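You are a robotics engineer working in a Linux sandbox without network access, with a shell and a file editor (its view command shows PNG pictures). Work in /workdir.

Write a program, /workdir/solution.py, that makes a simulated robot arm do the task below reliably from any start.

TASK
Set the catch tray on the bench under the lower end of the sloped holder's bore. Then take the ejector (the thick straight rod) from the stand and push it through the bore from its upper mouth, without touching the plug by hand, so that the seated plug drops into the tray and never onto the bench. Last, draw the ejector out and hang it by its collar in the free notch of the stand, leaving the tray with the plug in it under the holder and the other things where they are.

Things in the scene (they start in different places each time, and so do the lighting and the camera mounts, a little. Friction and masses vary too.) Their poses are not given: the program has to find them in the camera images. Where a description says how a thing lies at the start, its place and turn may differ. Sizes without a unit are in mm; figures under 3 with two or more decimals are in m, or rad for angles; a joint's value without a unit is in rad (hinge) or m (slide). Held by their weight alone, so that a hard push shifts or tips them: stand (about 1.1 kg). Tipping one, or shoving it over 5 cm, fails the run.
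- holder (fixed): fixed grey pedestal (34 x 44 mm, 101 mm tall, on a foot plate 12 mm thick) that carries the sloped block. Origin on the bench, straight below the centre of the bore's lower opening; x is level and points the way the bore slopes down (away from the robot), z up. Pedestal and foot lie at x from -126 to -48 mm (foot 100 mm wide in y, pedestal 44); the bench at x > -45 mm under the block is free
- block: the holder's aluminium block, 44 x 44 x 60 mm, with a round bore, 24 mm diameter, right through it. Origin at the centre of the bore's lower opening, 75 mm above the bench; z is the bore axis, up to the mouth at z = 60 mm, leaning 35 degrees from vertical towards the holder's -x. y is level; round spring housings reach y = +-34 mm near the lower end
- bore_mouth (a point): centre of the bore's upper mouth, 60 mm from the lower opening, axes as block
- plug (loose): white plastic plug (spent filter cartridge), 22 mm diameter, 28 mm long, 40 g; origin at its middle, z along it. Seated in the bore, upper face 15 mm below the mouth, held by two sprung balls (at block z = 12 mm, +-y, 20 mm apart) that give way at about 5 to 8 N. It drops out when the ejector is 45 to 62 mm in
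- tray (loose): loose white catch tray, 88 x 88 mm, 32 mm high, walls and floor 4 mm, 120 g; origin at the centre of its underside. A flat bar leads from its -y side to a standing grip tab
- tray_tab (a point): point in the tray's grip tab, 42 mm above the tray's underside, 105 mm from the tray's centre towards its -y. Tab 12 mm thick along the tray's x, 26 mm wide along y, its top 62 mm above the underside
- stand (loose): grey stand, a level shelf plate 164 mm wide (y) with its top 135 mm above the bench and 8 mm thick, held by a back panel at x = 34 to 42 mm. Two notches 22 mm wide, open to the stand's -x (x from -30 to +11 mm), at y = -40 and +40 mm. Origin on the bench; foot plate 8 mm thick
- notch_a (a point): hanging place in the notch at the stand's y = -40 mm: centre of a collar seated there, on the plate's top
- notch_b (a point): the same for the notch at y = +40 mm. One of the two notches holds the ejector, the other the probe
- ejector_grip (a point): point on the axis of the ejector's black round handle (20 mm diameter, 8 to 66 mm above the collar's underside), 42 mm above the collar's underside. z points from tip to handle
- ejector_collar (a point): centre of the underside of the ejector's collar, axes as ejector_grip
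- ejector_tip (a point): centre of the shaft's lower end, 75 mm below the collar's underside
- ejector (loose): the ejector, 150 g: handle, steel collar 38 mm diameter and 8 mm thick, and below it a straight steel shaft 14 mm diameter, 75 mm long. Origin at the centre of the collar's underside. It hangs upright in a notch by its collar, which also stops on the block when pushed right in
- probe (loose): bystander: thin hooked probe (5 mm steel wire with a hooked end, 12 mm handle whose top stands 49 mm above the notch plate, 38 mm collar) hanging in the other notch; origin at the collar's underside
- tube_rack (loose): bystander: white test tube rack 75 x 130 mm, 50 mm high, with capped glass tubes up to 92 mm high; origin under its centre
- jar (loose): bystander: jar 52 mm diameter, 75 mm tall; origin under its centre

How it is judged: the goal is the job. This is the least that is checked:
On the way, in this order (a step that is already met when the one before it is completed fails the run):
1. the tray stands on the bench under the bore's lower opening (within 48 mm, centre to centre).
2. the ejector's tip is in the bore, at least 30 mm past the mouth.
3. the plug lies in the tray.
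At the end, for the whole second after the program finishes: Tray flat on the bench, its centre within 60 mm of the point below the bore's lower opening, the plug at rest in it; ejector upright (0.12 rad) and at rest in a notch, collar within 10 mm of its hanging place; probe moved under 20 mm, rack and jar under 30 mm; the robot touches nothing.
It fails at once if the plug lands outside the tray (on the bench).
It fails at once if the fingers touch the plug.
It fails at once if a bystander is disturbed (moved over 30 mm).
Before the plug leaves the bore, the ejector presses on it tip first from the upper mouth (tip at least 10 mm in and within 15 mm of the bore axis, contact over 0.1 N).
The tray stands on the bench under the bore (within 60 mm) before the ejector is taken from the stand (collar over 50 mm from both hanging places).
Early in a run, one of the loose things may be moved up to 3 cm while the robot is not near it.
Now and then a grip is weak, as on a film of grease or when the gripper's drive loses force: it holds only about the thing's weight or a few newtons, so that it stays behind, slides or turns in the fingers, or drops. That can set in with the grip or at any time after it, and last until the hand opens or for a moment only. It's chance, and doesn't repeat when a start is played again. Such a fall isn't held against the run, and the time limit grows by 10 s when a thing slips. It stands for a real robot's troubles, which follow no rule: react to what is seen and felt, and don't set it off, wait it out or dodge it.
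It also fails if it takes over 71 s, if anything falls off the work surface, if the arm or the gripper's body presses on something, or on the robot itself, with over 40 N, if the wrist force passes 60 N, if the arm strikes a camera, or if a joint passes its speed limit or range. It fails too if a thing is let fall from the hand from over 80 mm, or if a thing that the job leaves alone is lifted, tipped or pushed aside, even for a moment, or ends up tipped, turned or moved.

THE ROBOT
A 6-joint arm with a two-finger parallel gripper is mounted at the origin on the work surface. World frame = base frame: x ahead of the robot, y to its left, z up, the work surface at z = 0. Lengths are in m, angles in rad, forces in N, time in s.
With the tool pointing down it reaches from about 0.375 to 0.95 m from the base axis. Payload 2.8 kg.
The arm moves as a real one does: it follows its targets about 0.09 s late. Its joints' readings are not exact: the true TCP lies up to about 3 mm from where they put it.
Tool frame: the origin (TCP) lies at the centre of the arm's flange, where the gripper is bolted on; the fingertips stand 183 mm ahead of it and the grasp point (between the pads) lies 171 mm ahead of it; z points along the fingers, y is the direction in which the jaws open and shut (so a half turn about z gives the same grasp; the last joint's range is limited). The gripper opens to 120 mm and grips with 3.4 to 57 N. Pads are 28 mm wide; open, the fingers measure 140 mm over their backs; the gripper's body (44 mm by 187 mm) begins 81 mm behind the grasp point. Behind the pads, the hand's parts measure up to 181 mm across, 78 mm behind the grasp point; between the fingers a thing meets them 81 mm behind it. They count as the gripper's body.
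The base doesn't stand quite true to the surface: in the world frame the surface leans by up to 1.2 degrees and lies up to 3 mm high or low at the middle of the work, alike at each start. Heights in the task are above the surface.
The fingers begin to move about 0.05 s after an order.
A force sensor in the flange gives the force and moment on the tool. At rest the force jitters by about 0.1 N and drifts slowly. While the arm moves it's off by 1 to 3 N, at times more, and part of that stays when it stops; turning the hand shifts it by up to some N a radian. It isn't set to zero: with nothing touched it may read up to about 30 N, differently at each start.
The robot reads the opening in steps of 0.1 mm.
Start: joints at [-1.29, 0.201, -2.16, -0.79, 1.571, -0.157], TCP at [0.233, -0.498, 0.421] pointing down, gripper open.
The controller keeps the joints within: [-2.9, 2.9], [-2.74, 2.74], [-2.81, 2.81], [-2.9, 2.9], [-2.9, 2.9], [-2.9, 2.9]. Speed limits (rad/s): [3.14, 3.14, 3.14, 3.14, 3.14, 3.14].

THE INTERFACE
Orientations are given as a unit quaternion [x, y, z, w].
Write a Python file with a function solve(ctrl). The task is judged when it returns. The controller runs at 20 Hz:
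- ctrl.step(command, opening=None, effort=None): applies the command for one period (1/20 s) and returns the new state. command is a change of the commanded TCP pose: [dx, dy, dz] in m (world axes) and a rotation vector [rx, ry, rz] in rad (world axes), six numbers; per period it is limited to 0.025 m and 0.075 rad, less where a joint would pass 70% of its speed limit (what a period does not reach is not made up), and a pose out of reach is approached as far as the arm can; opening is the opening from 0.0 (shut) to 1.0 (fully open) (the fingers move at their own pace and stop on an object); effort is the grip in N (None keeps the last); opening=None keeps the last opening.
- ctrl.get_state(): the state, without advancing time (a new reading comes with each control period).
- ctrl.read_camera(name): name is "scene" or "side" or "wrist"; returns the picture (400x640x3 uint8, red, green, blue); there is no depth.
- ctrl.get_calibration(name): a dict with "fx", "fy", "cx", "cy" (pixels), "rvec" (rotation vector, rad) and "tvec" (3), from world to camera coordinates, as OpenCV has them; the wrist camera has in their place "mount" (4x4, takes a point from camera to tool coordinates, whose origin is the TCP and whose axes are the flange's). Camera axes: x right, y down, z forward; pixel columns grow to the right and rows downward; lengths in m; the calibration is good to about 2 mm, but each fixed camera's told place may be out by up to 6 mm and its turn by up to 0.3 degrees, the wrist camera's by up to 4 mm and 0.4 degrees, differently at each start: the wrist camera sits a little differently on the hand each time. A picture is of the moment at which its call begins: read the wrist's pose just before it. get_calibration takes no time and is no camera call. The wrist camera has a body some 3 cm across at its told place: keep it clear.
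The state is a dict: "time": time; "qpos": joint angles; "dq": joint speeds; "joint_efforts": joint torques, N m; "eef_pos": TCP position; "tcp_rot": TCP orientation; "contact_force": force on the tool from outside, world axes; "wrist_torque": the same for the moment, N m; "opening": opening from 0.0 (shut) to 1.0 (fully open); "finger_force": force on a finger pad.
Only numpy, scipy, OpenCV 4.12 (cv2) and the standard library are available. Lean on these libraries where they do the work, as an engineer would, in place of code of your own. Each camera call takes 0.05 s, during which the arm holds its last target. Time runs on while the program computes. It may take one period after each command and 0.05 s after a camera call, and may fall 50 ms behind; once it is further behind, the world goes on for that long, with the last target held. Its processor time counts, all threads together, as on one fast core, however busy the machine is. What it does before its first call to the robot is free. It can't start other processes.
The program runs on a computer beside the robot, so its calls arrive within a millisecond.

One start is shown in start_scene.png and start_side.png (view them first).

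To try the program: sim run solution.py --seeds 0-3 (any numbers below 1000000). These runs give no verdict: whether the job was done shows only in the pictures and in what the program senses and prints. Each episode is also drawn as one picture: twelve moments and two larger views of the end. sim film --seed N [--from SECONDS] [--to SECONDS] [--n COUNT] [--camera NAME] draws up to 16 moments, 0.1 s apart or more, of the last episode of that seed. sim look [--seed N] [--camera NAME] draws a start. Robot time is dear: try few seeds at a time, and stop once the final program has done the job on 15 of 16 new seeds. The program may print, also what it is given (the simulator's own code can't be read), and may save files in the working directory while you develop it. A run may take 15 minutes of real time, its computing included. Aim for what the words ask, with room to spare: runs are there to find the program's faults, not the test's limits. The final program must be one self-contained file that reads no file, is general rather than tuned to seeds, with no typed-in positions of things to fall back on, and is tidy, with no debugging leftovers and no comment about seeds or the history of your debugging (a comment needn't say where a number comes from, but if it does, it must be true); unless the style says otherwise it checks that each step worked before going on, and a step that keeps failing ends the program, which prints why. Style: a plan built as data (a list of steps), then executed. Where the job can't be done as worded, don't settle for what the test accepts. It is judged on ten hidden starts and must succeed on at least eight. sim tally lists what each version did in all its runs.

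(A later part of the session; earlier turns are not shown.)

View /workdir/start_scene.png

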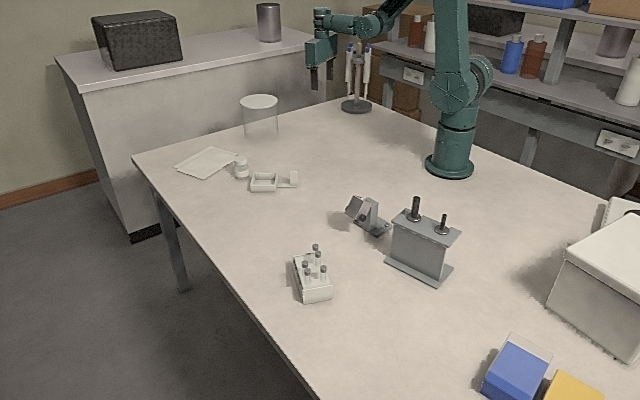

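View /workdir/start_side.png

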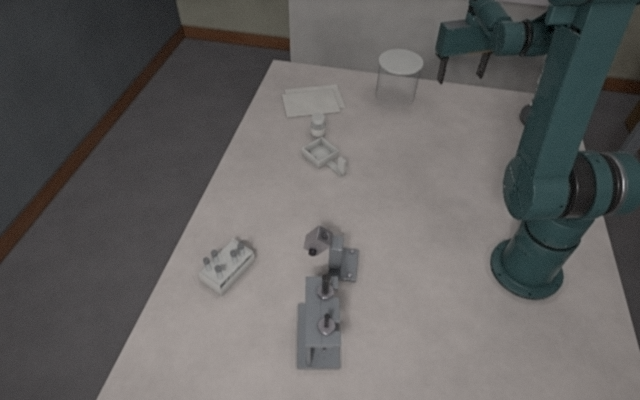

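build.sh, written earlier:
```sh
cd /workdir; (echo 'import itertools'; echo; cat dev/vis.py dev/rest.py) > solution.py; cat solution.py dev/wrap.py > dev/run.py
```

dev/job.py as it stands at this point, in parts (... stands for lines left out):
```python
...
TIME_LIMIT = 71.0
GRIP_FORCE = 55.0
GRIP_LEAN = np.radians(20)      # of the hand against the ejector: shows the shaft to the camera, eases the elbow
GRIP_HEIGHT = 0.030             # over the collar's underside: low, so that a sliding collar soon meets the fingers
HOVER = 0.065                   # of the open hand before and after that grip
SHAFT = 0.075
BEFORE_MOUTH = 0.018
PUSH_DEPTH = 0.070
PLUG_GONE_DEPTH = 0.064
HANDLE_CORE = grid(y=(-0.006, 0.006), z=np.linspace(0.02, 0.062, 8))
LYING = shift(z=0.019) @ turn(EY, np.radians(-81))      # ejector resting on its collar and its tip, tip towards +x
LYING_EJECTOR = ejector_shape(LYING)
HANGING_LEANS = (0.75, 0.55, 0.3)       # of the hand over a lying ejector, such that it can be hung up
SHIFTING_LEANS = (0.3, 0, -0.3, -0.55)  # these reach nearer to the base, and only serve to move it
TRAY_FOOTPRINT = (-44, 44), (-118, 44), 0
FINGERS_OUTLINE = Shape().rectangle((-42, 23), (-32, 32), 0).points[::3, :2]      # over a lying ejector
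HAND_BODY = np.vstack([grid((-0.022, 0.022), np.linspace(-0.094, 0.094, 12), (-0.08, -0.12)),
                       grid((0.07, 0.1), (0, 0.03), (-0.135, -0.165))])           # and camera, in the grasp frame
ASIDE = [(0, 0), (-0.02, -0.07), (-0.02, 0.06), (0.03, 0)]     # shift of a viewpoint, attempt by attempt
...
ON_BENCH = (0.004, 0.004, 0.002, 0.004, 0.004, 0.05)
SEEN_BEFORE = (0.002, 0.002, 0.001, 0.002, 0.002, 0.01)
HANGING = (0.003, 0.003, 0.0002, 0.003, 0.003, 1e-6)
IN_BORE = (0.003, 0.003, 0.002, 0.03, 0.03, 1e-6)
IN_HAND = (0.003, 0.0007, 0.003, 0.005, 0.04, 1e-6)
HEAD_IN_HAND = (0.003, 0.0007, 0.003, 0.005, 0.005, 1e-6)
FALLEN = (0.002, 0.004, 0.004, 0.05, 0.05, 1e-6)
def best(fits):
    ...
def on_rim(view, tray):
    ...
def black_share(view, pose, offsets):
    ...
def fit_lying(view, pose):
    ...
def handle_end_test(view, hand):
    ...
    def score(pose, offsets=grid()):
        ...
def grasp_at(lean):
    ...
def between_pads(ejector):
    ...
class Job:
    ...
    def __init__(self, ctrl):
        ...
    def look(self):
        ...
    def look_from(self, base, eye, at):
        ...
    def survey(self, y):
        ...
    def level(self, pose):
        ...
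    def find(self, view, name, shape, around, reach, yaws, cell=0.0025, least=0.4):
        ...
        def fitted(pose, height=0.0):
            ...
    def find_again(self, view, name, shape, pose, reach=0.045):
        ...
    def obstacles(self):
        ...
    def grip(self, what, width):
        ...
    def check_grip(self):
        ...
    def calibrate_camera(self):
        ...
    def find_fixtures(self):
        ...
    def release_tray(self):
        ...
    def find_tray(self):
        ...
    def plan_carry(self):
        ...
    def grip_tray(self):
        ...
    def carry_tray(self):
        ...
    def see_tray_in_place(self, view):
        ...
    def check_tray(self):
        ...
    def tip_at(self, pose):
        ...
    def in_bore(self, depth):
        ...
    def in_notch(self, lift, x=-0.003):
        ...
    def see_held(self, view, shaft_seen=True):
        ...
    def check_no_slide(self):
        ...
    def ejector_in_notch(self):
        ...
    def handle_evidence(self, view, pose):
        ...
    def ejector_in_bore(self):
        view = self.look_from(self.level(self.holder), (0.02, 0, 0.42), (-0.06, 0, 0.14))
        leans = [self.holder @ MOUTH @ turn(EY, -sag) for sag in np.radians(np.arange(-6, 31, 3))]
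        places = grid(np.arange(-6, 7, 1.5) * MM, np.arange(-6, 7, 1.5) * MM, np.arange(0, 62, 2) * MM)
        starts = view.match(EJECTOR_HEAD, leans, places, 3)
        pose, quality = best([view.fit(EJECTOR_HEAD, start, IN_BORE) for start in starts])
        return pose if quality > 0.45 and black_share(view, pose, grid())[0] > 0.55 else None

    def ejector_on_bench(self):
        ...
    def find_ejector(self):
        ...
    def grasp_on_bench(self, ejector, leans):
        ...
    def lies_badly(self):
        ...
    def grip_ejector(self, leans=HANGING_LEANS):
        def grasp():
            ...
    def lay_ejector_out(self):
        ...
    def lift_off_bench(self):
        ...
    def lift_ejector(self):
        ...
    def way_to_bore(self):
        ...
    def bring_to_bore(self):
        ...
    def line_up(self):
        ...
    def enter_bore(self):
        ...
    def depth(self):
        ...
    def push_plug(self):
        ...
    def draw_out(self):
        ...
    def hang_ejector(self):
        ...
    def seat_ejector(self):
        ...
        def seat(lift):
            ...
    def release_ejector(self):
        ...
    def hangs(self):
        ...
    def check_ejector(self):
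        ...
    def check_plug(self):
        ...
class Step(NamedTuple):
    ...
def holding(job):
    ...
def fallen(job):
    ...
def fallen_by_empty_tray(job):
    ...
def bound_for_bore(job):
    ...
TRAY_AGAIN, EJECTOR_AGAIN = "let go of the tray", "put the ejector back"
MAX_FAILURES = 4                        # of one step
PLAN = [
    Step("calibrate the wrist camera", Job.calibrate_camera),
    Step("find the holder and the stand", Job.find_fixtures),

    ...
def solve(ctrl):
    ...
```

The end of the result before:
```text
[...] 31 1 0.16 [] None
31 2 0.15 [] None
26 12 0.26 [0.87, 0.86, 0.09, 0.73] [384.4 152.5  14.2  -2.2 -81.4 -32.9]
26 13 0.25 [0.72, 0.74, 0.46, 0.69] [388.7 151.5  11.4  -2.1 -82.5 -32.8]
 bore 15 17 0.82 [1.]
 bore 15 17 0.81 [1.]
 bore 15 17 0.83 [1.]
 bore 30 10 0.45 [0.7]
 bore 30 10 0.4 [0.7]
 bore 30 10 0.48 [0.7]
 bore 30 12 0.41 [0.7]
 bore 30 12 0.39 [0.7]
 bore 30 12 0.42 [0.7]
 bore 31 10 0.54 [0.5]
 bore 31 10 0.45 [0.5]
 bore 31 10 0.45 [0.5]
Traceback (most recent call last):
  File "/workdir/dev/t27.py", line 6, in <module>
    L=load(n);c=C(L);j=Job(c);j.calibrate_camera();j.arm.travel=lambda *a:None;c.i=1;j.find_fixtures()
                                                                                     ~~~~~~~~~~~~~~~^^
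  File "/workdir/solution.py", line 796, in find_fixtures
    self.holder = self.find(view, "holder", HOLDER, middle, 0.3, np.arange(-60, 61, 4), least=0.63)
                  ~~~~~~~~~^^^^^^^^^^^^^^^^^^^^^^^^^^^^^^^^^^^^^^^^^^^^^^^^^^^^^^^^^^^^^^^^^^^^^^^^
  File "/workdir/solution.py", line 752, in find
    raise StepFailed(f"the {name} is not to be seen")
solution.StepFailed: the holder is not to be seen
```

```bash
cd /workdir && sed -i 's/return pose if quality > 0.45 and black_share(view, pose, grid())\[0\] > 0.55 else None/return pose if quality * black_share(view, pose, grid())[0] > 0.5 else None/' dev/job.py && sh dev/build.sh && sed -n '1,330p' dev/job.py
```

```bash
cd /workdir && sed -n '330,700p' dev/job.py
```

```text
# --------------------------------------------------------------------- job

TIME_LIMIT = 71.0
GRIP_FORCE = 55.0
GRIP_LEAN = np.radians(20)      # of the hand against the ejector: shows the shaft to the camera, eases the elbow
GRIP_HEIGHT = 0.030             # over the collar's underside: low, so that a sliding collar soon meets the fingers
HOVER = 0.065                   # of the open hand before and after that grip
SHAFT = 0.075
BEFORE_MOUTH = 0.018
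PUSH_DEPTH = 0.070
PLUG_GONE_DEPTH = 0.064
HANDLE_CORE = grid(y=(-0.006, 0.006), z=np.linspace(0.02, 0.062, 8))
LYING = shift(z=0.019) @ turn(EY, np.radians(-81))      # ejector resting on its collar and its tip, tip towards +x
LYING_EJECTOR = ejector_shape(LYING)
HANGING_LEANS = (0.75, 0.55, 0.3)       # of the hand over a lying ejector, such that it can be hung up
SHIFTING_LEANS = (0.3, 0, -0.3, -0.55)  # these reach nearer to the base, and only serve to move it
TRAY_FOOTPRINT = (-44, 44), (-118, 44), 0
FINGERS_OUTLINE = Shape().rectangle((-42, 23), (-32, 32), 0).points[::3, :2]      # over a lying ejector
HAND_BODY = np.vstack([grid((-0.022, 0.022), np.linspace(-0.094, 0.094, 12), (-0.08, -0.12)),
                       grid((0.07, 0.1), (0, 0.03), (-0.135, -0.165))])           # and camera, in the grasp frame

ASIDE = [(0, 0), (-0.02, -0.07), (-0.02, 0.06), (0.03, 0)]     # shift of a viewpoint, attempt by attempt

# How far a pose may be out before it is fitted: along its x, y, z (m) and about them (rad).
ON_BENCH = (0.004, 0.004, 0.002, 0.004, 0.004, 0.05)
SEEN_BEFORE = (0.002, 0.002, 0.001, 0.002, 0.002, 0.01)
HANGING = (0.003, 0.003, 0.0002, 0.003, 0.003, 1e-6)
IN_BORE = (0.003, 0.003, 0.002, 0.03, 0.03, 1e-6)
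IN_HAND = (0.003, 0.0007, 0.003, 0.005, 0.04, 1e-6)
HEAD_IN_HAND = (0.003, 0.0007, 0.003, 0.005, 0.005, 1e-6)
FALLEN = (0.002, 0.004, 0.004, 0.05, 0.05, 1e-6)


def best(fits):
    return max(fits, key=lambda fit: fit[1])


def on_rim(view, tray):
    """Edges alone may place the tray one wall thickness off: shift it onto its rim, which is brighter than the
    walls on both sides of it."""
    near = np.arange(-7, 8) * MM
    offsets, level = grid(near, near), frame(tray[:3, 3], EZ * yaw_of(tray))
    rim = Shape().rectangle((-42, 42), (-42, 42), 32)
    outward = np.cross(rim.tangents, EZ)
    pixels = [view.project(level, offsets[:, None] + rim.points + k * outward) for k in (-0.004, 0, 0.004)]
    inside, top, outside = (sample(view.grey, p) for p in pixels)
    ridge = np.clip(top - inside, -0.15, 0.15) + np.clip(top - outside, -0.1, 0.1)
    offset = offsets[(ridge * view.is_free(pixels[1])).mean(1).argmax()]
    return view.fit(TRAY, level @ frame(offset), ON_BENCH, (1.2, 1.2))[0]


def black_share(view, pose, offsets):
    """For each offset of an ejector's pose, the share of its handle that looks black."""
    pixels = view.project(pose, offsets[:, None] + HANDLE_CORE)
    return np.mean((sample(view.grey, pixels) < view.typical - 0.45) & view.is_free(pixels), 1)


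def fit_lying(view, pose):
    """Fit an ejector that lies near a pose; its black handle tells it from its shadow. Returns pose and quality."""
    turned = [frame(pose[:3, 3], EZ * angle) @ frame(-pose[:3, 3]) @ pose for angle in np.radians(np.arange(-9, 10, 3))]
    slides = grid(y=np.arange(-9, 10, 1.5) * MM, z=np.arange(-21, 22, 1.5) * MM)
    starts = view.match(EJECTOR, turned, slides, 2, lambda *args: 0.4 * black_share(view, *args))
    fits = [view.fit(EJECTOR, start, FALLEN, (2, 1.5, 1.5, 1.5)) for start in starts]
    return best([(pose, quality * min(black_share(view, pose, grid())[0] + 0.15, 1)) for pose, quality in fits])


def handle_end_test(view, hand):
    """Finds where the black stretch between the fingers ends. Returns a function that scores a pose of the held
    ejector, at each of some offsets, for having its handle's top face (which may shine) there."""
    line = view.project(hand, grid(x=np.arange(6, -62, -0.25) * MM))
    line = line[view.is_free(line) | (line[:, 1] < 340)]
    colours = sample(cv2.blur(view.picture, (7, 1)), line[None])[0] / np.median(view.picture[::4, ::4], (0, 1))
    red, green, _ = colours.T
    neutral = green < 1.1 * red + 0.025                 # unlike the robot's base, which is dark green
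    ends = [line[np.cumsum((neutral & (green < level)) - 0.5).argmax(), 1] for level in (0.3, 0.45)]

    def score(pose, offsets=grid()):
        rim = np.minimum(view.project(pose, offsets[:, None] + HANDLE_TOP.points)[..., 1], line[-1, 1])
        miss = np.min([np.abs(np.clip(end, rim.min(1), rim.max(1)) - end) for end in ends], 0)
        return 0.25 * np.exp(-(np.maximum(miss - 2, 0) / 6) ** 2)

    return score


def grasp_at(lean):
    """The grasp frame in the ejector's frame."""
    return shift(z=GRIP_HEIGHT) @ turn(EY, lean) @ DOWN


def between_pads(ejector):
    """The pose, in the grasp frame, that an ejector takes once the pads have centred it."""
    axis = ejector[:3, 2]
    return shift(ejector[0, 3], 0, ejector[2, 3]) @ turn(EY, np.arctan2(-axis[0], -axis[2])) @ DOWN


class Job:
    """What is known about the scene, and the steps of the plan."""

    def __init__(self, ctrl):
        self.ctrl, self.arm = ctrl, Arm(ctrl)
        self.calibration = ctrl.get_calibration("wrist")
        self.mount = inv(GRASP) @ np.array(self.calibration["mount"])       # camera in the grasp frame
        self.attempt = 0                # how often the present step has failed before
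        self.bench = 0.0                # height of the work surface
        self.holder = self.stand = self.rack = self.tray = self.tray_goal = self.ejector = None     # poses
        self.jars = []                  # places where the jar may be
        self.carry = None               # grasp frames along the tray's way
        self.notch = None               # the ejector's notch, in the stand's frame
        self.held = None                # the ejector in the grasp frame
        self.place = "notch"            # of the ejector: "notch", "bore", "bench" or "air"
        self.misses = 0                 # of the bore, with the present grip
        self.plug_out = False
        self.empty_tray = None          # picture of the tray's inside before the plug falls
        self.tray_viewpoint = None      # the grasp frame from which that was taken

    # Seeing

    def look(self):
        self.arm.state = self.ctrl.get_state()
        hand = self.arm.pose
        view = View(self.ctrl.read_camera("wrist"), self.calibration, hand @ self.mount)
        return view.without(hand_shape(self.arm.gap), hand @ inv(GRASP))

    def look_from(self, base, eye, at):
        """Take a picture from eye towards a point, both in the frame base, from a little aside on a retry."""
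        base = base @ shift(*ASIDE[self.attempt % len(ASIDE)])
        eye = apply(base, eye)
        z = unit(apply(base, at) - eye)
        x = unit(np.cross(z, base[:3, 0]))
        camera = frame(eye)
        camera[:3, :3] = np.c_[x, np.cross(z, x), z]
        self.arm.travel(camera @ inv(self.mount), MAX_GAP)
        return self.look()

    def survey(self, y):
        """Look down on a stretch of the workspace; returns the view and the middle of what it covers."""
        return self.look_from(shift(y=y), (0.40, 0, 0.6), (0.49, 0, 0)), shift(0.61, y)

    def level(self, pose):
        return frame((pose[0, 3], pose[1, 3], self.bench), EZ * yaw_of(pose))

    def find(self, view, name, shape, around, reach, yaws, cell=0.0025, least=0.4):
        """Search the bench for a thing within reach (m) of a pose, at the given turns (degrees) from it."""
        def fitted(pose, height=0.0):
            ray = pose[:3, 3] - view.camera[:3, 3]
            pose, quality = view.fit(shape, frame(ray * height / ray[2]) @ pose, ON_BENCH)
            return pose, quality * np.sqrt(view.coverage(shape, pose))

        places = view.search(shape, self.level(around), reach, np.radians(yaws), cell, 14 if reach > 0.1 else 5)
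        fits = [(*fitted(pose), pose, score) for pose, score in places if score > 0.7 * places[0][1]]
        pose, quality, start, _ = max(fits, key=lambda fit: fit[1] ** 2 * fit[3])
        pose, quality = best([(pose, quality), fitted(start, -0.003), fitted(start, 0.003)])
        if quality < least:
            raise StepFailed(f"the {name} is not to be seen")
        return on_rim(view, pose) if shape is TRAY else pose

    def find_again(self, view, name, shape, pose, reach=0.045):
        return self.find(view, name, shape, pose, reach, np.arange(-20, 21, 2), 0.0015)

    def obstacles(self):
        """Footprints (pose, x, y, radius; mm): of the fixtures on the bench, of their tall parts, of the bystanders."""
        feet = [(self.holder, (-126, -48), (-50, 50), 0), (self.stand, (-35, 63), (-82, 82), 0)]
        tall = [(self.holder, (-83, 0), (-22, 22), 0), (self.stand, (-30, 45), (-82, 82), 0)]
        bystanders = [(self.rack, (-38, 38), (-65, 65), 0)] + [(jar, (0, 0), (0, 0), 36) for jar in self.jars]
        return feet, tall, bystanders

    def grip(self, what, width):
        self.arm.set_gap(0, GRIP_FORCE)
        if abs(self.arm.gap - width) > 3.5:
            raise StepFailed(f"the {what} is not between the fingers")

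    def check_grip(self):
        if self.arm.state["finger_force"] < GRIP_FORCE / 2:
            raise StepFailed("the grip has lost its force")

    # Steps: the scene

    def calibrate_camera(self):
        """Correct the camera's told mount so that the fingers appear where they are."""
        if self.attempt:
            self.survey(0.0)
        grey = cv2.GaussianBlur(self.ctrl.read_camera("wrist").mean(2).astype(np.float32), (0, 0), 0.7)
        grey = cv2.morphologyEx(grey, cv2.MORPH_OPEN, np.ones((5, 5))) / np.median(grey[:240])      # no pad texture
        view = View(np.dstack([255 * np.clip(grey, 0.3, 0.55)] * 3), self.calibration, np.eye(4))
        hand = hand_shape(self.arm.gap)
        fingers = Shape(hand.contrast)
        to_camera = inv(GRASP @ self.mount)
        fingers.points, fingers.tangents = apply(to_camera, hand.points), hand.tangents @ to_camera[:3, :3].T
        error, quality = view.fit(fingers, np.eye(4), [0.003] * 6, (12, 8, 6, 4, 3, 2, 1.5, 1.5))
        if quality < 0.75:
            raise StepFailed("the fingers are not to be seen")
        self.mount = self.mount @ inv(error)

    def find_fixtures(self):
        view, middle = self.survey(0.13)
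        self.stand = self.find(view, "stand", STAND, middle, 0.28, np.arange(-72, 73, 4))
        view = view.without(STAND, self.stand, 2)
        self.holder = self.find(view, "holder", HOLDER, middle, 0.3, np.arange(-60, 61, 4), least=0.63)
        view = view.without(HOLDER, self.holder)
        self.rack = self.find(view, "rack", RACK, middle, 0.28, np.arange(0, 180, 6), least=0)

    # Steps: the tray

    def release_tray(self):
        """Lower the tray until the bench is felt, let go, and rise off the tab."""
        self.arm.gripping = False
        height = self.arm.target[2, 3] - min(self.carry, key=lambda hand: distance(hand, self.arm.target))[2, 3]
        rest = raised(self.arm.target, -height)
        if 6 < self.arm.gap < 20 and height > 0.002:
            legs = (raised(rest, min(height, 0.006)), SLOW), (raised(rest, -0.003), TOUCH)
            self.arm.try_move(*legs, limit=3.5, ramp=2)
        self.arm.set_gap(44)
        self.arm.move((raised(rest, 0.05), CARRY), ramp=3)

    def find_tray(self):
        view, middle = self.survey(-0.27 if self.tray is None else np.clip(self.arm.pose[1, 3], -0.3, -0.1))
        view = view.without(HOLDER, self.holder).without(STAND, self.stand).without(RACK, self.rack)
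        self.tray = self.find(view, "tray", TRAY, middle, 0.28, np.arange(0, 360, 6))
        if not self.jars:
            jars = view.without(TRAY, self.tray).search(JAR, middle, 0.28, [0], 0.002, 2)
            self.jars = [pose for pose, score in jars if score > 0.85 * jars[0][1]]

    def plan_carry(self):
        """Choose the grip on the tab; returns the grasp frames that take the tray along the bench to its place."""
        feet, tall, bystanders = self.obstacles()
        low = feet + bystanders
        goals = [self.holder @ shift(x) for x in (0.018, 0.012, 0.006)]     # the plug flies a little forward
        self.tray_goal = max(goals, key=lambda goal: min(clearance(planar(goal), TRAY_OUTLINE, low), 0.012))
        heights = np.linspace(self.tray[2, 3], self.holder[2, 3], 3)[[0, 1, 2, 2]]
        ways = tray_ways(self.tray, self.tray_goal, low, tall)
        for choice, leans in ((ways[:8], (0,)), (ways, (0, 0.25, -0.25))):
            for way in choice:
                stops = np.c_[way, heights]
                stops = np.vstack([*np.linspace(stops[:-1], stops[1:], 4, endpoint=False, axis=1), stops[-1]])
                trays = np.array([frame((x, y, z), EZ * yaw) for x, y, yaw, z in stops])
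                for lean, side in itertools.product(leans, (1, -1)):
                    hands = trays @ TAB @ turn(EZ, side * np.pi / 2) @ turn(EY, lean) @ DOWN
                    tools = np.vstack([[raised(hands[0], 0.11), raised(hands[0], 0.19)], hands]) @ inv(GRASP)
                    if reachable(tools, 0.08) and np.abs(np.diff(joints_for(tools)[:, 5])).max() < np.pi:
                        return hands
        raise StepFailed("there is no way to carry the tray to the holder")

    def grip_tray(self):
        self.carry = self.plan_carry()
        for _ in range(3):
            self.arm.travel(frame(0.015 * self.tray[:3, 1] + 0.11 * EZ) @ self.carry[0], 80)
            expected = self.tray
            self.tray = self.find_again(self.look().without(HOLDER, self.holder), "tray", TRAY, expected)
            self.carry = self.plan_carry()
            moved = distance(expected @ TAB, self.tray @ TAB)
            if moved < 0.012 and angle_between(self.arm.target, self.carry[0]) < 0.3:
                break
        else:
            raise StepFailed("the tray is never where it was expected")
        self.arm.move((raised(self.carry[0], 0.05), CARRY), (self.carry[0], NEAR), limit=7, gap=44)
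        self.grip("tray's tab", 12)

    def carry_tray(self):
        """Carry it just clear of the bench, so that a slip does no harm."""
        self.arm.move((raised(self.carry[0], TRAY_LIFT), NEAR), ramp=3)
        self.check_grip()
        self.arm.move(*[(raised(hand, TRAY_LIFT), CARRY if i < 8 else NEAR) for i, hand in enumerate(self.carry[1:])],
                      limit=8)

    def see_tray_in_place(self, view):
        """Check the tray's place under the bore; returns a picture of its inside, 1 mm to the pixel."""
        self.holder = self.find_again(view, "holder", HOLDER, self.holder, 0.012)
        self.tray = self.find_again(view.without(HOLDER, self.holder), "tray", TRAY, self.tray_goal)
        if distance(self.level(self.tray), self.level(self.tray_goal)) > (0.03 if self.plug_out else 0.013):
            raise StepFailed("the tray is not under the bore")
        inside = np.arange(-36, 37) * MM
        pixels = view.project(self.tray, grid(inside, inside, [0.012]))
        return sample(view.grey, pixels.reshape(len(inside), -1, 2))

    def check_tray(self):
        view = self.look_from(self.level(self.holder), (0.14, -0.02, 0.37), (0, -0.01, 0.05))
        self.empty_tray, self.tray_viewpoint = self.see_tray_in_place(view), self.arm.target
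        self.bench = self.holder[2, 3]

    # Steps: the ejector

    def tip_at(self, pose):
        """The grasp frame that brings the held ejector's tip to a pose."""
        return pose @ shift(z=SHAFT) @ inv(self.held)

    def in_bore(self, depth):
        return self.tip_at(self.holder @ MOUTH @ shift(z=-depth))

    def in_notch(self, lift, x=-0.003):
        upright = frame(self.stand[:3, 3], EZ * yaw_of(self.stand))
        return self.tip_at(upright @ shift(x, z=lift - SHAFT) @ self.notch)

    def see_held(self, view, shaft_seen=True):
        """Measure how the ejector sits between the pads; returns how far its tip has moved there."""
        if self.arm.gap < 15:
            raise StepFailed("the fingers lost the ejector")
        hand, before = self.arm.pose, self.held
        handle_ends_there = handle_end_test(view, hand)
        if shaft_seen:
            shape, doubt = EJECTOR, IN_HAND
            leans = [hand @ inv(grasp_at(lean)) for lean in np.radians(np.arange(-30, 76, 3))]
        else:
            shape, doubt, leans = EJECTOR_HEAD, HEAD_IN_HAND, [hand @ before]
        slides = grid(x=np.arange(-10, 11, 2) * MM, z=np.arange(-48, 9, 1.5) * MM)
        fits = [view.fit(shape, pose, doubt, (2, 1.5, 1.5, 1.5))
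                for pose in [hand @ before] + view.match(shape, leans, slides, 3, handle_ends_there)]
        pose, quality = best([(pose, quality + handle_ends_there(pose)[0] + 0.1 * (i == 0))
                              for i, (pose, quality) in enumerate(fits)])
        if quality < 0.45:
            raise StepFailed("the ejector is not to be seen in the hand")
        self.held = between_pads(inv(hand) @ pose)
        return distance(before @ shift(z=-SHAFT), self.held @ shift(z=-SHAFT))

    def check_no_slide(self):
        if self.see_held(self.look(), shaft_seen=False) > 0.006:
            raise StepFailed("the ejector slides in the fingers")
        self.check_grip()

    def ejector_in_notch(self):
        view = self.look_from(self.level(self.stand), (0.07, 0, 0.42), (-0.02, 0, 0.135))
        self.stand = self.find_again(view, "stand", STAND, self.stand)
        fits = []
        for notch in NOTCHES if self.notch is None else [self.notch]:
            places = grid(np.arange(-24, 8) * MM, np.arange(-6, 7) * MM)
            pose, = view.match(EJECTOR_HEAD, [self.stand @ notch], places, 1)
            pose, _ = view.fit(EJECTOR_HEAD, pose, HANGING)
            fits.append((pose, self.handle_evidence(view, pose), notch))
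        pose, evidence, notch = best(fits)
        if evidence < 0.5:
            return None
```

```text
            return None
        self.notch = notch
        return pose

    def handle_evidence(self, view, pose):
        """How well (0 to 1) the picture shows the ejector's thick black handle at a pose."""
        points, _ = HANDLE_TOP.outline((inv(pose) @ view.camera)[:3, 3])
        inner, outer = (sample(view.grey, view.project(pose, points * (k, k, 1))[None]) for k in (0.8, 1.25))
        return np.mean((outer - inner > 0.15) & (inner < view.typical - 0.3))

    def ejector_in_bore(self):
        view = self.look_from(self.level(self.holder), (0.02, 0, 0.42), (-0.06, 0, 0.14))
        leans = [self.holder @ MOUTH @ turn(EY, -sag) for sag in np.radians(np.arange(-6, 31, 3))]
        places = grid(np.arange(-6, 7, 1.5) * MM, np.arange(-6, 7, 1.5) * MM, np.arange(0, 62, 2) * MM)
        starts = view.match(EJECTOR_HEAD, leans, places, 3)
        pose, quality = best([view.fit(EJECTOR_HEAD, start, IN_BORE) for start in starts])
        return pose if quality * black_share(view, pose, grid())[0] > 0.5 else None

    def ejector_on_bench(self):
        for y in (self.stand[1, 3] + self.holder[1, 3]) / 2 + np.array([0, -0.2, 0.15]):
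            view = self.look_from(shift(y=y), (0.42, 0, 0.55), (0.43, 0, 0))
            view = view.without(HOLDER, self.holder).without(STAND, self.stand, 2).without(RACK, self.rack)
            yaws = np.radians(np.arange(0, 360, 6))
            places = view.search(LYING_EJECTOR, shift(0.5, y, self.bench), 0.27, yaws, 0.0025, 8)
            fits = [fit_lying(view, place @ LYING) for place, _ in places
                    if black_share(view, place @ LYING, grid())[0] > 0.3]
            if fits and best(fits)[1] > 0.55:
                return best(fits)[0]
        return None

    def find_ejector(self):
        """Look for it where it was last known to be; if it has been handled, also where it may have fallen."""
        finders = {"notch": self.ejector_in_notch, "bore": self.ejector_in_bore, "bench": self.ejector_on_bench}
        order = sorted(("bench", "notch", "bore"), key=lambda place: place != self.place)
        for place in order if self.notch is not None else ["notch"]:
            self.ejector = finders[place]()
            if self.ejector is not None:
                self.place = place
                return
        raise StepFailed("the ejector is not to be seen")

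    def grasp_on_bench(self, ejector, leans):
        """A grasp for a lying ejector with room for the hand, which leans towards its tip by one of the angles."""
        tipward = -ejector[:3, 2]
        grip = apply(ejector, (0, 0, GRIP_HEIGHT + 0.004))
        grip[2] = max(grip[2], self.bench + 0.022)
        feet, tall, bystanders = self.obstacles()
        hands = []
        for skew, lean in itertools.product((0, 0.2, -0.2, 0.4, -0.4), leans):
            base = frame(grip, EZ * (np.arctan2(tipward[1], tipward[0]) + skew))
            hand = base @ turn(EY, -lean) @ DOWN
            room = min(clearance(planar(base), FINGERS_OUTLINE, feet + bystanders + [(self.tray, *TRAY_FOOTPRINT)]),
                       clearance(np.zeros(3), apply(hand, HAND_BODY)[:, :2], tall + bystanders))
            visits = [raised(pose, z) for pose in (hand, hand @ shift(z=-HOVER)) for z in np.linspace(0, 0.24, 7)]
            if leans is HANGING_LEANS:
                visits.append(raised(self.stand @ self.notch @ inv(between_pads(inv(hand) @ ejector)), SHAFT + 0.02))
            if room > -0.005 and reachable(np.array(visits) @ inv(GRASP)):
                hands.append((hand, min(room, 0.015) - 0.02 * abs(skew)))
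        return best(hands)[0] if hands else None

    def lies_badly(self):
        return self.place == "bench" and self.grasp_on_bench(self.ejector, HANGING_LEANS) is None

    def grip_ejector(self, leans=HANGING_LEANS):
        def grasp():
            if self.place != "bench":
                return self.ejector @ grasp_at(GRIP_LEAN)
            hand = self.grasp_on_bench(self.ejector, leans)
            if hand is None:
                raise StepFailed("the hand can't get at the fallen ejector")
            return hand

        self.arm.travel(grasp() @ shift(z=-HOVER), 56)
        view = self.look()
        if self.place == "bench":
            self.ejector, quality = fit_lying(view, self.ejector)
        else:
            near = np.arange(-6, 7, 1.5) * MM
            starts = [self.ejector] + view.match(EJECTOR_HEAD, [self.ejector], grid(near, near), 1)
            doubt = HANGING if self.place == "notch" else IN_BORE
            self.ejector, quality = best([view.fit(EJECTOR_HEAD, pose, doubt) for pose in starts])
        if quality < 0.35:
            raise StepFailed("the ejector is no longer where it was seen")
        hand = grasp()
        self.arm.move((hand @ shift(z=-0.05), NEAR), (hand, NEAR), limit=7, ramp=4, gap=46)
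        self.grip("ejector's handle", 20)
        self.held, self.misses = between_pads(inv(self.arm.pose) @ self.ejector), 0

    def lay_ejector_out(self):
        """Lay it on the nearest free spot where it can be gripped so as to be hung up."""
        feet, tall, bystanders = self.obstacles()
        things = feet + bystanders + [(self.tray, *TRAY_FOOTPRINT)]
        spots = grid(np.arange(0.45, 0.66, 0.025), np.arange(-0.3, 0.31, 0.025))
        spots = spots[clearance(spots, np.zeros((1, 2)), things) > 0.1]
        start = self.arm.target
        for way in sorted(spots - self.ejector[:3, 3] * (1, 1, 0), key=np.linalg.norm):
            short = frame(way - 0.01 * EX) @ self.ejector           # it may come to lie a little short of the spot
            if reachable(frame(way) @ start @ inv(GRASP)) and self.grasp_on_bench(short, HANGING_LEANS) is not None:
                break
        else:
            raise StepFailed("there is no free spot for the fallen ejector")
        self.arm.move((raised(start, 0.025), NEAR), limit=15, ramp=4)
        self.check_grip()
        path, goal = np.linspace(0, way, 12), raised(frame(way) @ start, 0.025)
        if min(*clearance(path, apply(self.ejector, EJECTOR.points)[:, :2], things),
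               *clearance(path, apply(start, HAND_BODY)[:, :2], tall + bystanders)) > 0.01:
            self.arm.move((goal, CARRY), limit=7, ramp=4)
        else:
            self.arm.travel(goal, None)
        self.ejector = frame(way) @ self.ejector
        self.release_ejector()
        self.arm.move((self.grasp_on_bench(short, HANGING_LEANS) @ shift(z=-HOVER), CARRY), ramp=4)

    def lift_off_bench(self):
        start, before_notch = self.arm.target, self.way_to_bore()[0]
        self.arm.move((raised(start, 0.025), NEAR), limit=15, ramp=4)
        self.check_grip()
        self.place, self.ejector = "air", None
        self.arm.move((raised(start, 0.26 - start[2, 3]), FAST), (raised(before_notch, 0.06), FAST),
                      (before_notch, CARRY), limit=8)

    def lift_ejector(self):
        """Lift it out of the notch, with a check of the grip while it can't yet fall."""
        start = self.arm.target
        self.arm.move((raised(start, 0.025), NEAR), limit=15, ramp=4)
        self.check_no_slide()
        self.place = "air"
        self.arm.move((raised(start, SHAFT + 0.017), NEAR), limit=7, ramp=4)

    def way_to_bore(self):
        """Grasp frames from before the notch, past the front of the stand, to before the bore's mouth."""
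        side = np.sign((inv(self.stand) @ self.holder)[1, 3])
        before = self.in_notch(SHAFT + 0.017, -0.055)
        past = frame(self.stand[:3, 1] * (side * 0.07 - self.notch[1, 3])) @ before
        return [before, past, self.in_bore(-0.04)]

    def bring_to_bore(self):
        self.arm.move(*[(pose, CARRY) for pose in self.way_to_bore()], (self.in_bore(-BEFORE_MOUTH), NEAR), limit=7)

    def line_up(self):
        """Measure the ejector and the bore in one picture, until the ejector is seen to sit still in the fingers."""
        if self.misses >= 2:
            raise StepFailed("the tip is not where it seems to be in this grip")
        before = self.held
        for _ in range(3):
            view = self.look()
            moved = self.see_held(view)
            if angle_between(before, self.held) > 0.25:
                raise StepFailed("the ejector has turned in the fingers")
            view = view.without(EJECTOR, self.arm.pose @ self.held)
            self.holder, _ = view.fit(HOLDER, self.holder, SEEN_BEFORE)
            if moved < 0.004:
                return
            self.arm.move((self.in_bore(-BEFORE_MOUTH), NEAR), limit=7)
        raise StepFailed("the ejector keeps moving in the fingers")

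    def enter_bore(self):
        legs = (self.in_bore(-0.005), SLOW), (self.in_bore(0.006), ENTER), (self.in_bore(0.011), SLOW)
        if not self.arm.try_move(*legs, limit=5, ramp=4):
            self.arm.move((self.in_bore(-BEFORE_MOUTH), SLOW), limit=40)
            self.misses += 1
            raise StepFailed("the ejector's tip missed the bore")
        self.place = "bore"

    def depth(self):
        return SHAFT - (inv(self.holder @ MOUTH) @ self.arm.pose @ self.held)[2, 3]

    def push_plug(self):
        for _ in range(3):
            self.arm.try_move((self.in_bore(PUSH_DEPTH), SLOW), limit=18, ramp=3)
            self.see_held(self.look(), shaft_seen=False)
            if self.depth() > PLUG_GONE_DEPTH:
                self.plug_out = True
                return
        raise StepFailed("the ejector won't go right in")

    def draw_out(self):
        """Draw it out, with a check of the grip while it can't yet fall."""
        self.arm.move((self.in_bore(0.06), SLOW), (self.in_bore(0.048), NEAR), limit=12, ramp=4)
        self.check_no_slide()
        self.place = "air"
        self.arm.move((self.in_bore(-0.025), NEAR), limit=12, ramp=3)

    def hang_ejector(self):
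        """Take it to the stand, line it up by sight, and lower its tip into the notch."""
        way = self.way_to_bore()[::-1]
        nearest = np.argmin([distance(pose, self.arm.target) for pose in way])
        self.arm.move(*[(pose, CARRY) for pose in way[max(nearest, 1):]], limit=7)
        for _ in range(3):
            view = self.look()
            moved = self.see_held(view)
            self.stand, _ = view.without(EJECTOR, self.arm.pose @ self.held).fit(STAND, self.stand, SEEN_BEFORE)
            if moved < 0.005:
                break
            self.arm.move((self.way_to_bore()[0], NEAR), limit=7)
        x = -0.008 - 0.004 * self.attempt               # the notch has room towards its open side
        self.arm.move((self.in_notch(SHAFT + 0.015, x), NEAR), limit=5, ramp=5)
        legs = [(self.in_notch(SHAFT + height, x), speed)
                for height, speed in ((0.005, SLOW), (-0.005, ENTER), (-0.012, SLOW))]
        if not self.arm.try_move(*legs, limit=4, ramp=3):
            self.arm.move((raised(self.arm.target, 0.025), NEAR), limit=40)
            raise StepFailed("the ejector's tip missed the notch")
        self.place = "notch"

    def seat_ejector(self):
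        """Lower it until it is felt to rest on its collar, or on the bench if it has hardly left that."""
        def seat(lift):
            if self.place == "bench":
                return raised(self.ejector @ inv(self.held), lift)
            return self.in_notch(lift) if self.place == "notch" else self.in_bore(SHAFT - lift)

        speed = NEAR if self.place == "notch" else SLOW
        if distance(seat(0), self.arm.pose) < 0.003 or self.arm.try_move((seat(0.004), speed), limit=12, ramp=4):
            self.arm.try_move((seat(-0.005), TOUCH), limit=3, ramp=2)
        elif self.place != "bench":
            self.see_held(self.look(), shaft_seen=False)
            if distance(seat(0), self.arm.pose) > 0.03:
                self.arm.move((seat(SHAFT + 0.025), NEAR), limit=40)
                self.place = "air"
                raise StepFailed("the ejector stuck before its collar came to rest")

    def release_ejector(self):
        self.arm.gripping = False
        if self.held is not None and self.arm.gap > 15:
            self.seat_ejector()
        elif self.place == "air":               # dropped: note where it is likeliest to be
            near = [place for place, hand in (("notch", self.in_notch(SHAFT)), ("bore", self.in_bore(0)))
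                    if distance(hand, self.arm.pose) < 0.03]
            self.place = (near + ["bench"])[0]
        self.held = None
        self.arm.set_gap(52)
        self.arm.move((raised(self.arm.target, HOVER), CARRY), ramp=4)

    def hangs(self):
        return self.place == "notch" and distance(self.ejector, self.stand @ self.notch) < 0.006

    def check_ejector(self):
        self.ejector = self.ejector_in_notch()
        if self.ejector is None or not self.hangs():
            raise StepFailed("the ejector does not hang in its place")

    def check_plug(self):
        """Compare the tray's inside with how it looked, from the same place, when it was empty."""
        if self.arm.state["time"] > TIME_LIMIT - 5:
            print("No time is left to look for the plug in the tray.")
            return
        self.arm.travel(self.tray_viewpoint, MAX_GAP)
        change = self.see_tray_in_place(self.look()) - self.empty_tray
        change = cv2.GaussianBlur(np.abs(change - np.median(change)), (0, 0), 1.5)
        if np.count_nonzero(change > 0.07) < 100:
            raise StepFailed("the plug is not to be seen in the tray")


# -------------------------------------------------------------------- plan

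class Step(NamedTuple):
    name: str
    action: Callable                    # checks its own outcome and raises StepFailed
    retry_from: str = ""                # the step to go back to when it fails, if not itself
    needed: Callable = lambda job: True


def holding(job):
    return job.held is not None


def fallen(job):
    return job.place == "bench"


def fallen_by_empty_tray(job):
    return fallen(job) and not job.plug_out and distance(job.ejector, job.tray) < 0.14


def bound_for_bore(job):
    return job.place == "air" and not job.plug_out


TRAY_AGAIN, EJECTOR_AGAIN = "let go of the tray", "put the ejector back"
MAX_FAILURES = 4                        # of one step

PLAN = [
    Step("calibrate the wrist camera", Job.calibrate_camera),
    Step("find the holder and the stand", Job.find_fixtures),

    Step(TRAY_AGAIN, Job.release_tray, needed=lambda job: job.arm.gap < 50),
    Step("find the tray", Job.find_tray),
    Step("grip the tray", Job.grip_tray, TRAY_AGAIN),
    Step("carry the tray under the bore", Job.carry_tray, TRAY_AGAIN),
    Step("set the tray down", Job.release_tray, TRAY_AGAIN),
    Step("check the tray's place", Job.check_tray, TRAY_AGAIN),

    Step(EJECTOR_AGAIN, Job.hang_ejector, needed=lambda job: job.place == "air" and 15 < job.arm.gap < 30),
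    Step("let go of the ejector", Job.release_ejector, EJECTOR_AGAIN, lambda job: job.arm.gap < 50),
    Step("find the ejector", Job.find_ejector),

    # A fallen ejector goes back into its notch, where it can be gripped properly.
    Step("check the tray after the fall", Job.check_tray, TRAY_AGAIN, fallen_by_empty_tray),
    Step("grip it as it lies", lambda job: job.grip_ejector(SHIFTING_LEANS), EJECTOR_AGAIN, Job.lies_badly),
    Step("lay it on a better spot", Job.lay_ejector_out, EJECTOR_AGAIN, holding),
    Step("grip the fallen ejector", Job.grip_ejector, EJECTOR_AGAIN, fallen),
    Step("lift it off the bench", Job.lift_off_bench, EJECTOR_AGAIN, holding),
    Step("hang it up again", Job.hang_ejector, EJECTOR_AGAIN, holding),
    Step("let go of it there", Job.release_ejector, EJECTOR_AGAIN, holding),
    Step("check that it hangs again", Job.check_ejector, EJECTOR_AGAIN, lambda job: job.ejector is None),

    Step("grip the ejector", Job.grip_ejector, EJECTOR_AGAIN, lambda job: not (job.plug_out and job.hangs())),
    Step("lift the ejector", Job.lift_ejector, EJECTOR_AGAIN, lambda job: job.place == "notch" and not job.plug_out),
    Step("bring it to the bore", Job.bring_to_bore, EJECTOR_AGAIN, bound_for_bore),
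    Step("line it up with the bore", Job.line_up, EJECTOR_AGAIN, bound_for_bore),
    Step("enter the bore", Job.enter_bore, "line it up with the bore", bound_for_bore),
    Step("push the plug out", Job.push_plug, EJECTOR_AGAIN, lambda job: not job.plug_out),
    Step("draw the ejector out", Job.draw_out, EJECTOR_AGAIN, lambda job: job.place == "bore"),
    Step("hang it in its notch", Job.hang_ejector, EJECTOR_AGAIN, lambda job: job.place == "air"),
    Step("leave it hanging", Job.release_ejector, EJECTOR_AGAIN, holding),
    Step("check that it hangs", Job.check_ejector, EJECTOR_AGAIN),
    Step("check that the plug is in the tray", Job.check_plug),
]


def solve(ctrl):
    job, failures = Job(ctrl), Counter()
    names = [step.name for step in PLAN]
    index = 0
    while index < len(PLAN):
        step = PLAN[index]
        job.attempt = failures[step.name]
        try:
            if step.needed(job):
                step.action(job)
            index += 1
        except StepFailed as failure:
            failures[step.name] += 1
            print(f"{job.arm.state['time']:.1f} s, {step.name}: {failure}")
            if failures[step.name] >= MAX_FAILURES:
                print(f"Giving up: '{step.name}' failed {MAX_FAILURES} times.")
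                return
            index = names.index(step.retry_from or step.name)
    print(f"{job.arm.state['time']:.1f} s: done, the plug is pushed out and the ejector hangs in its notch.")
```

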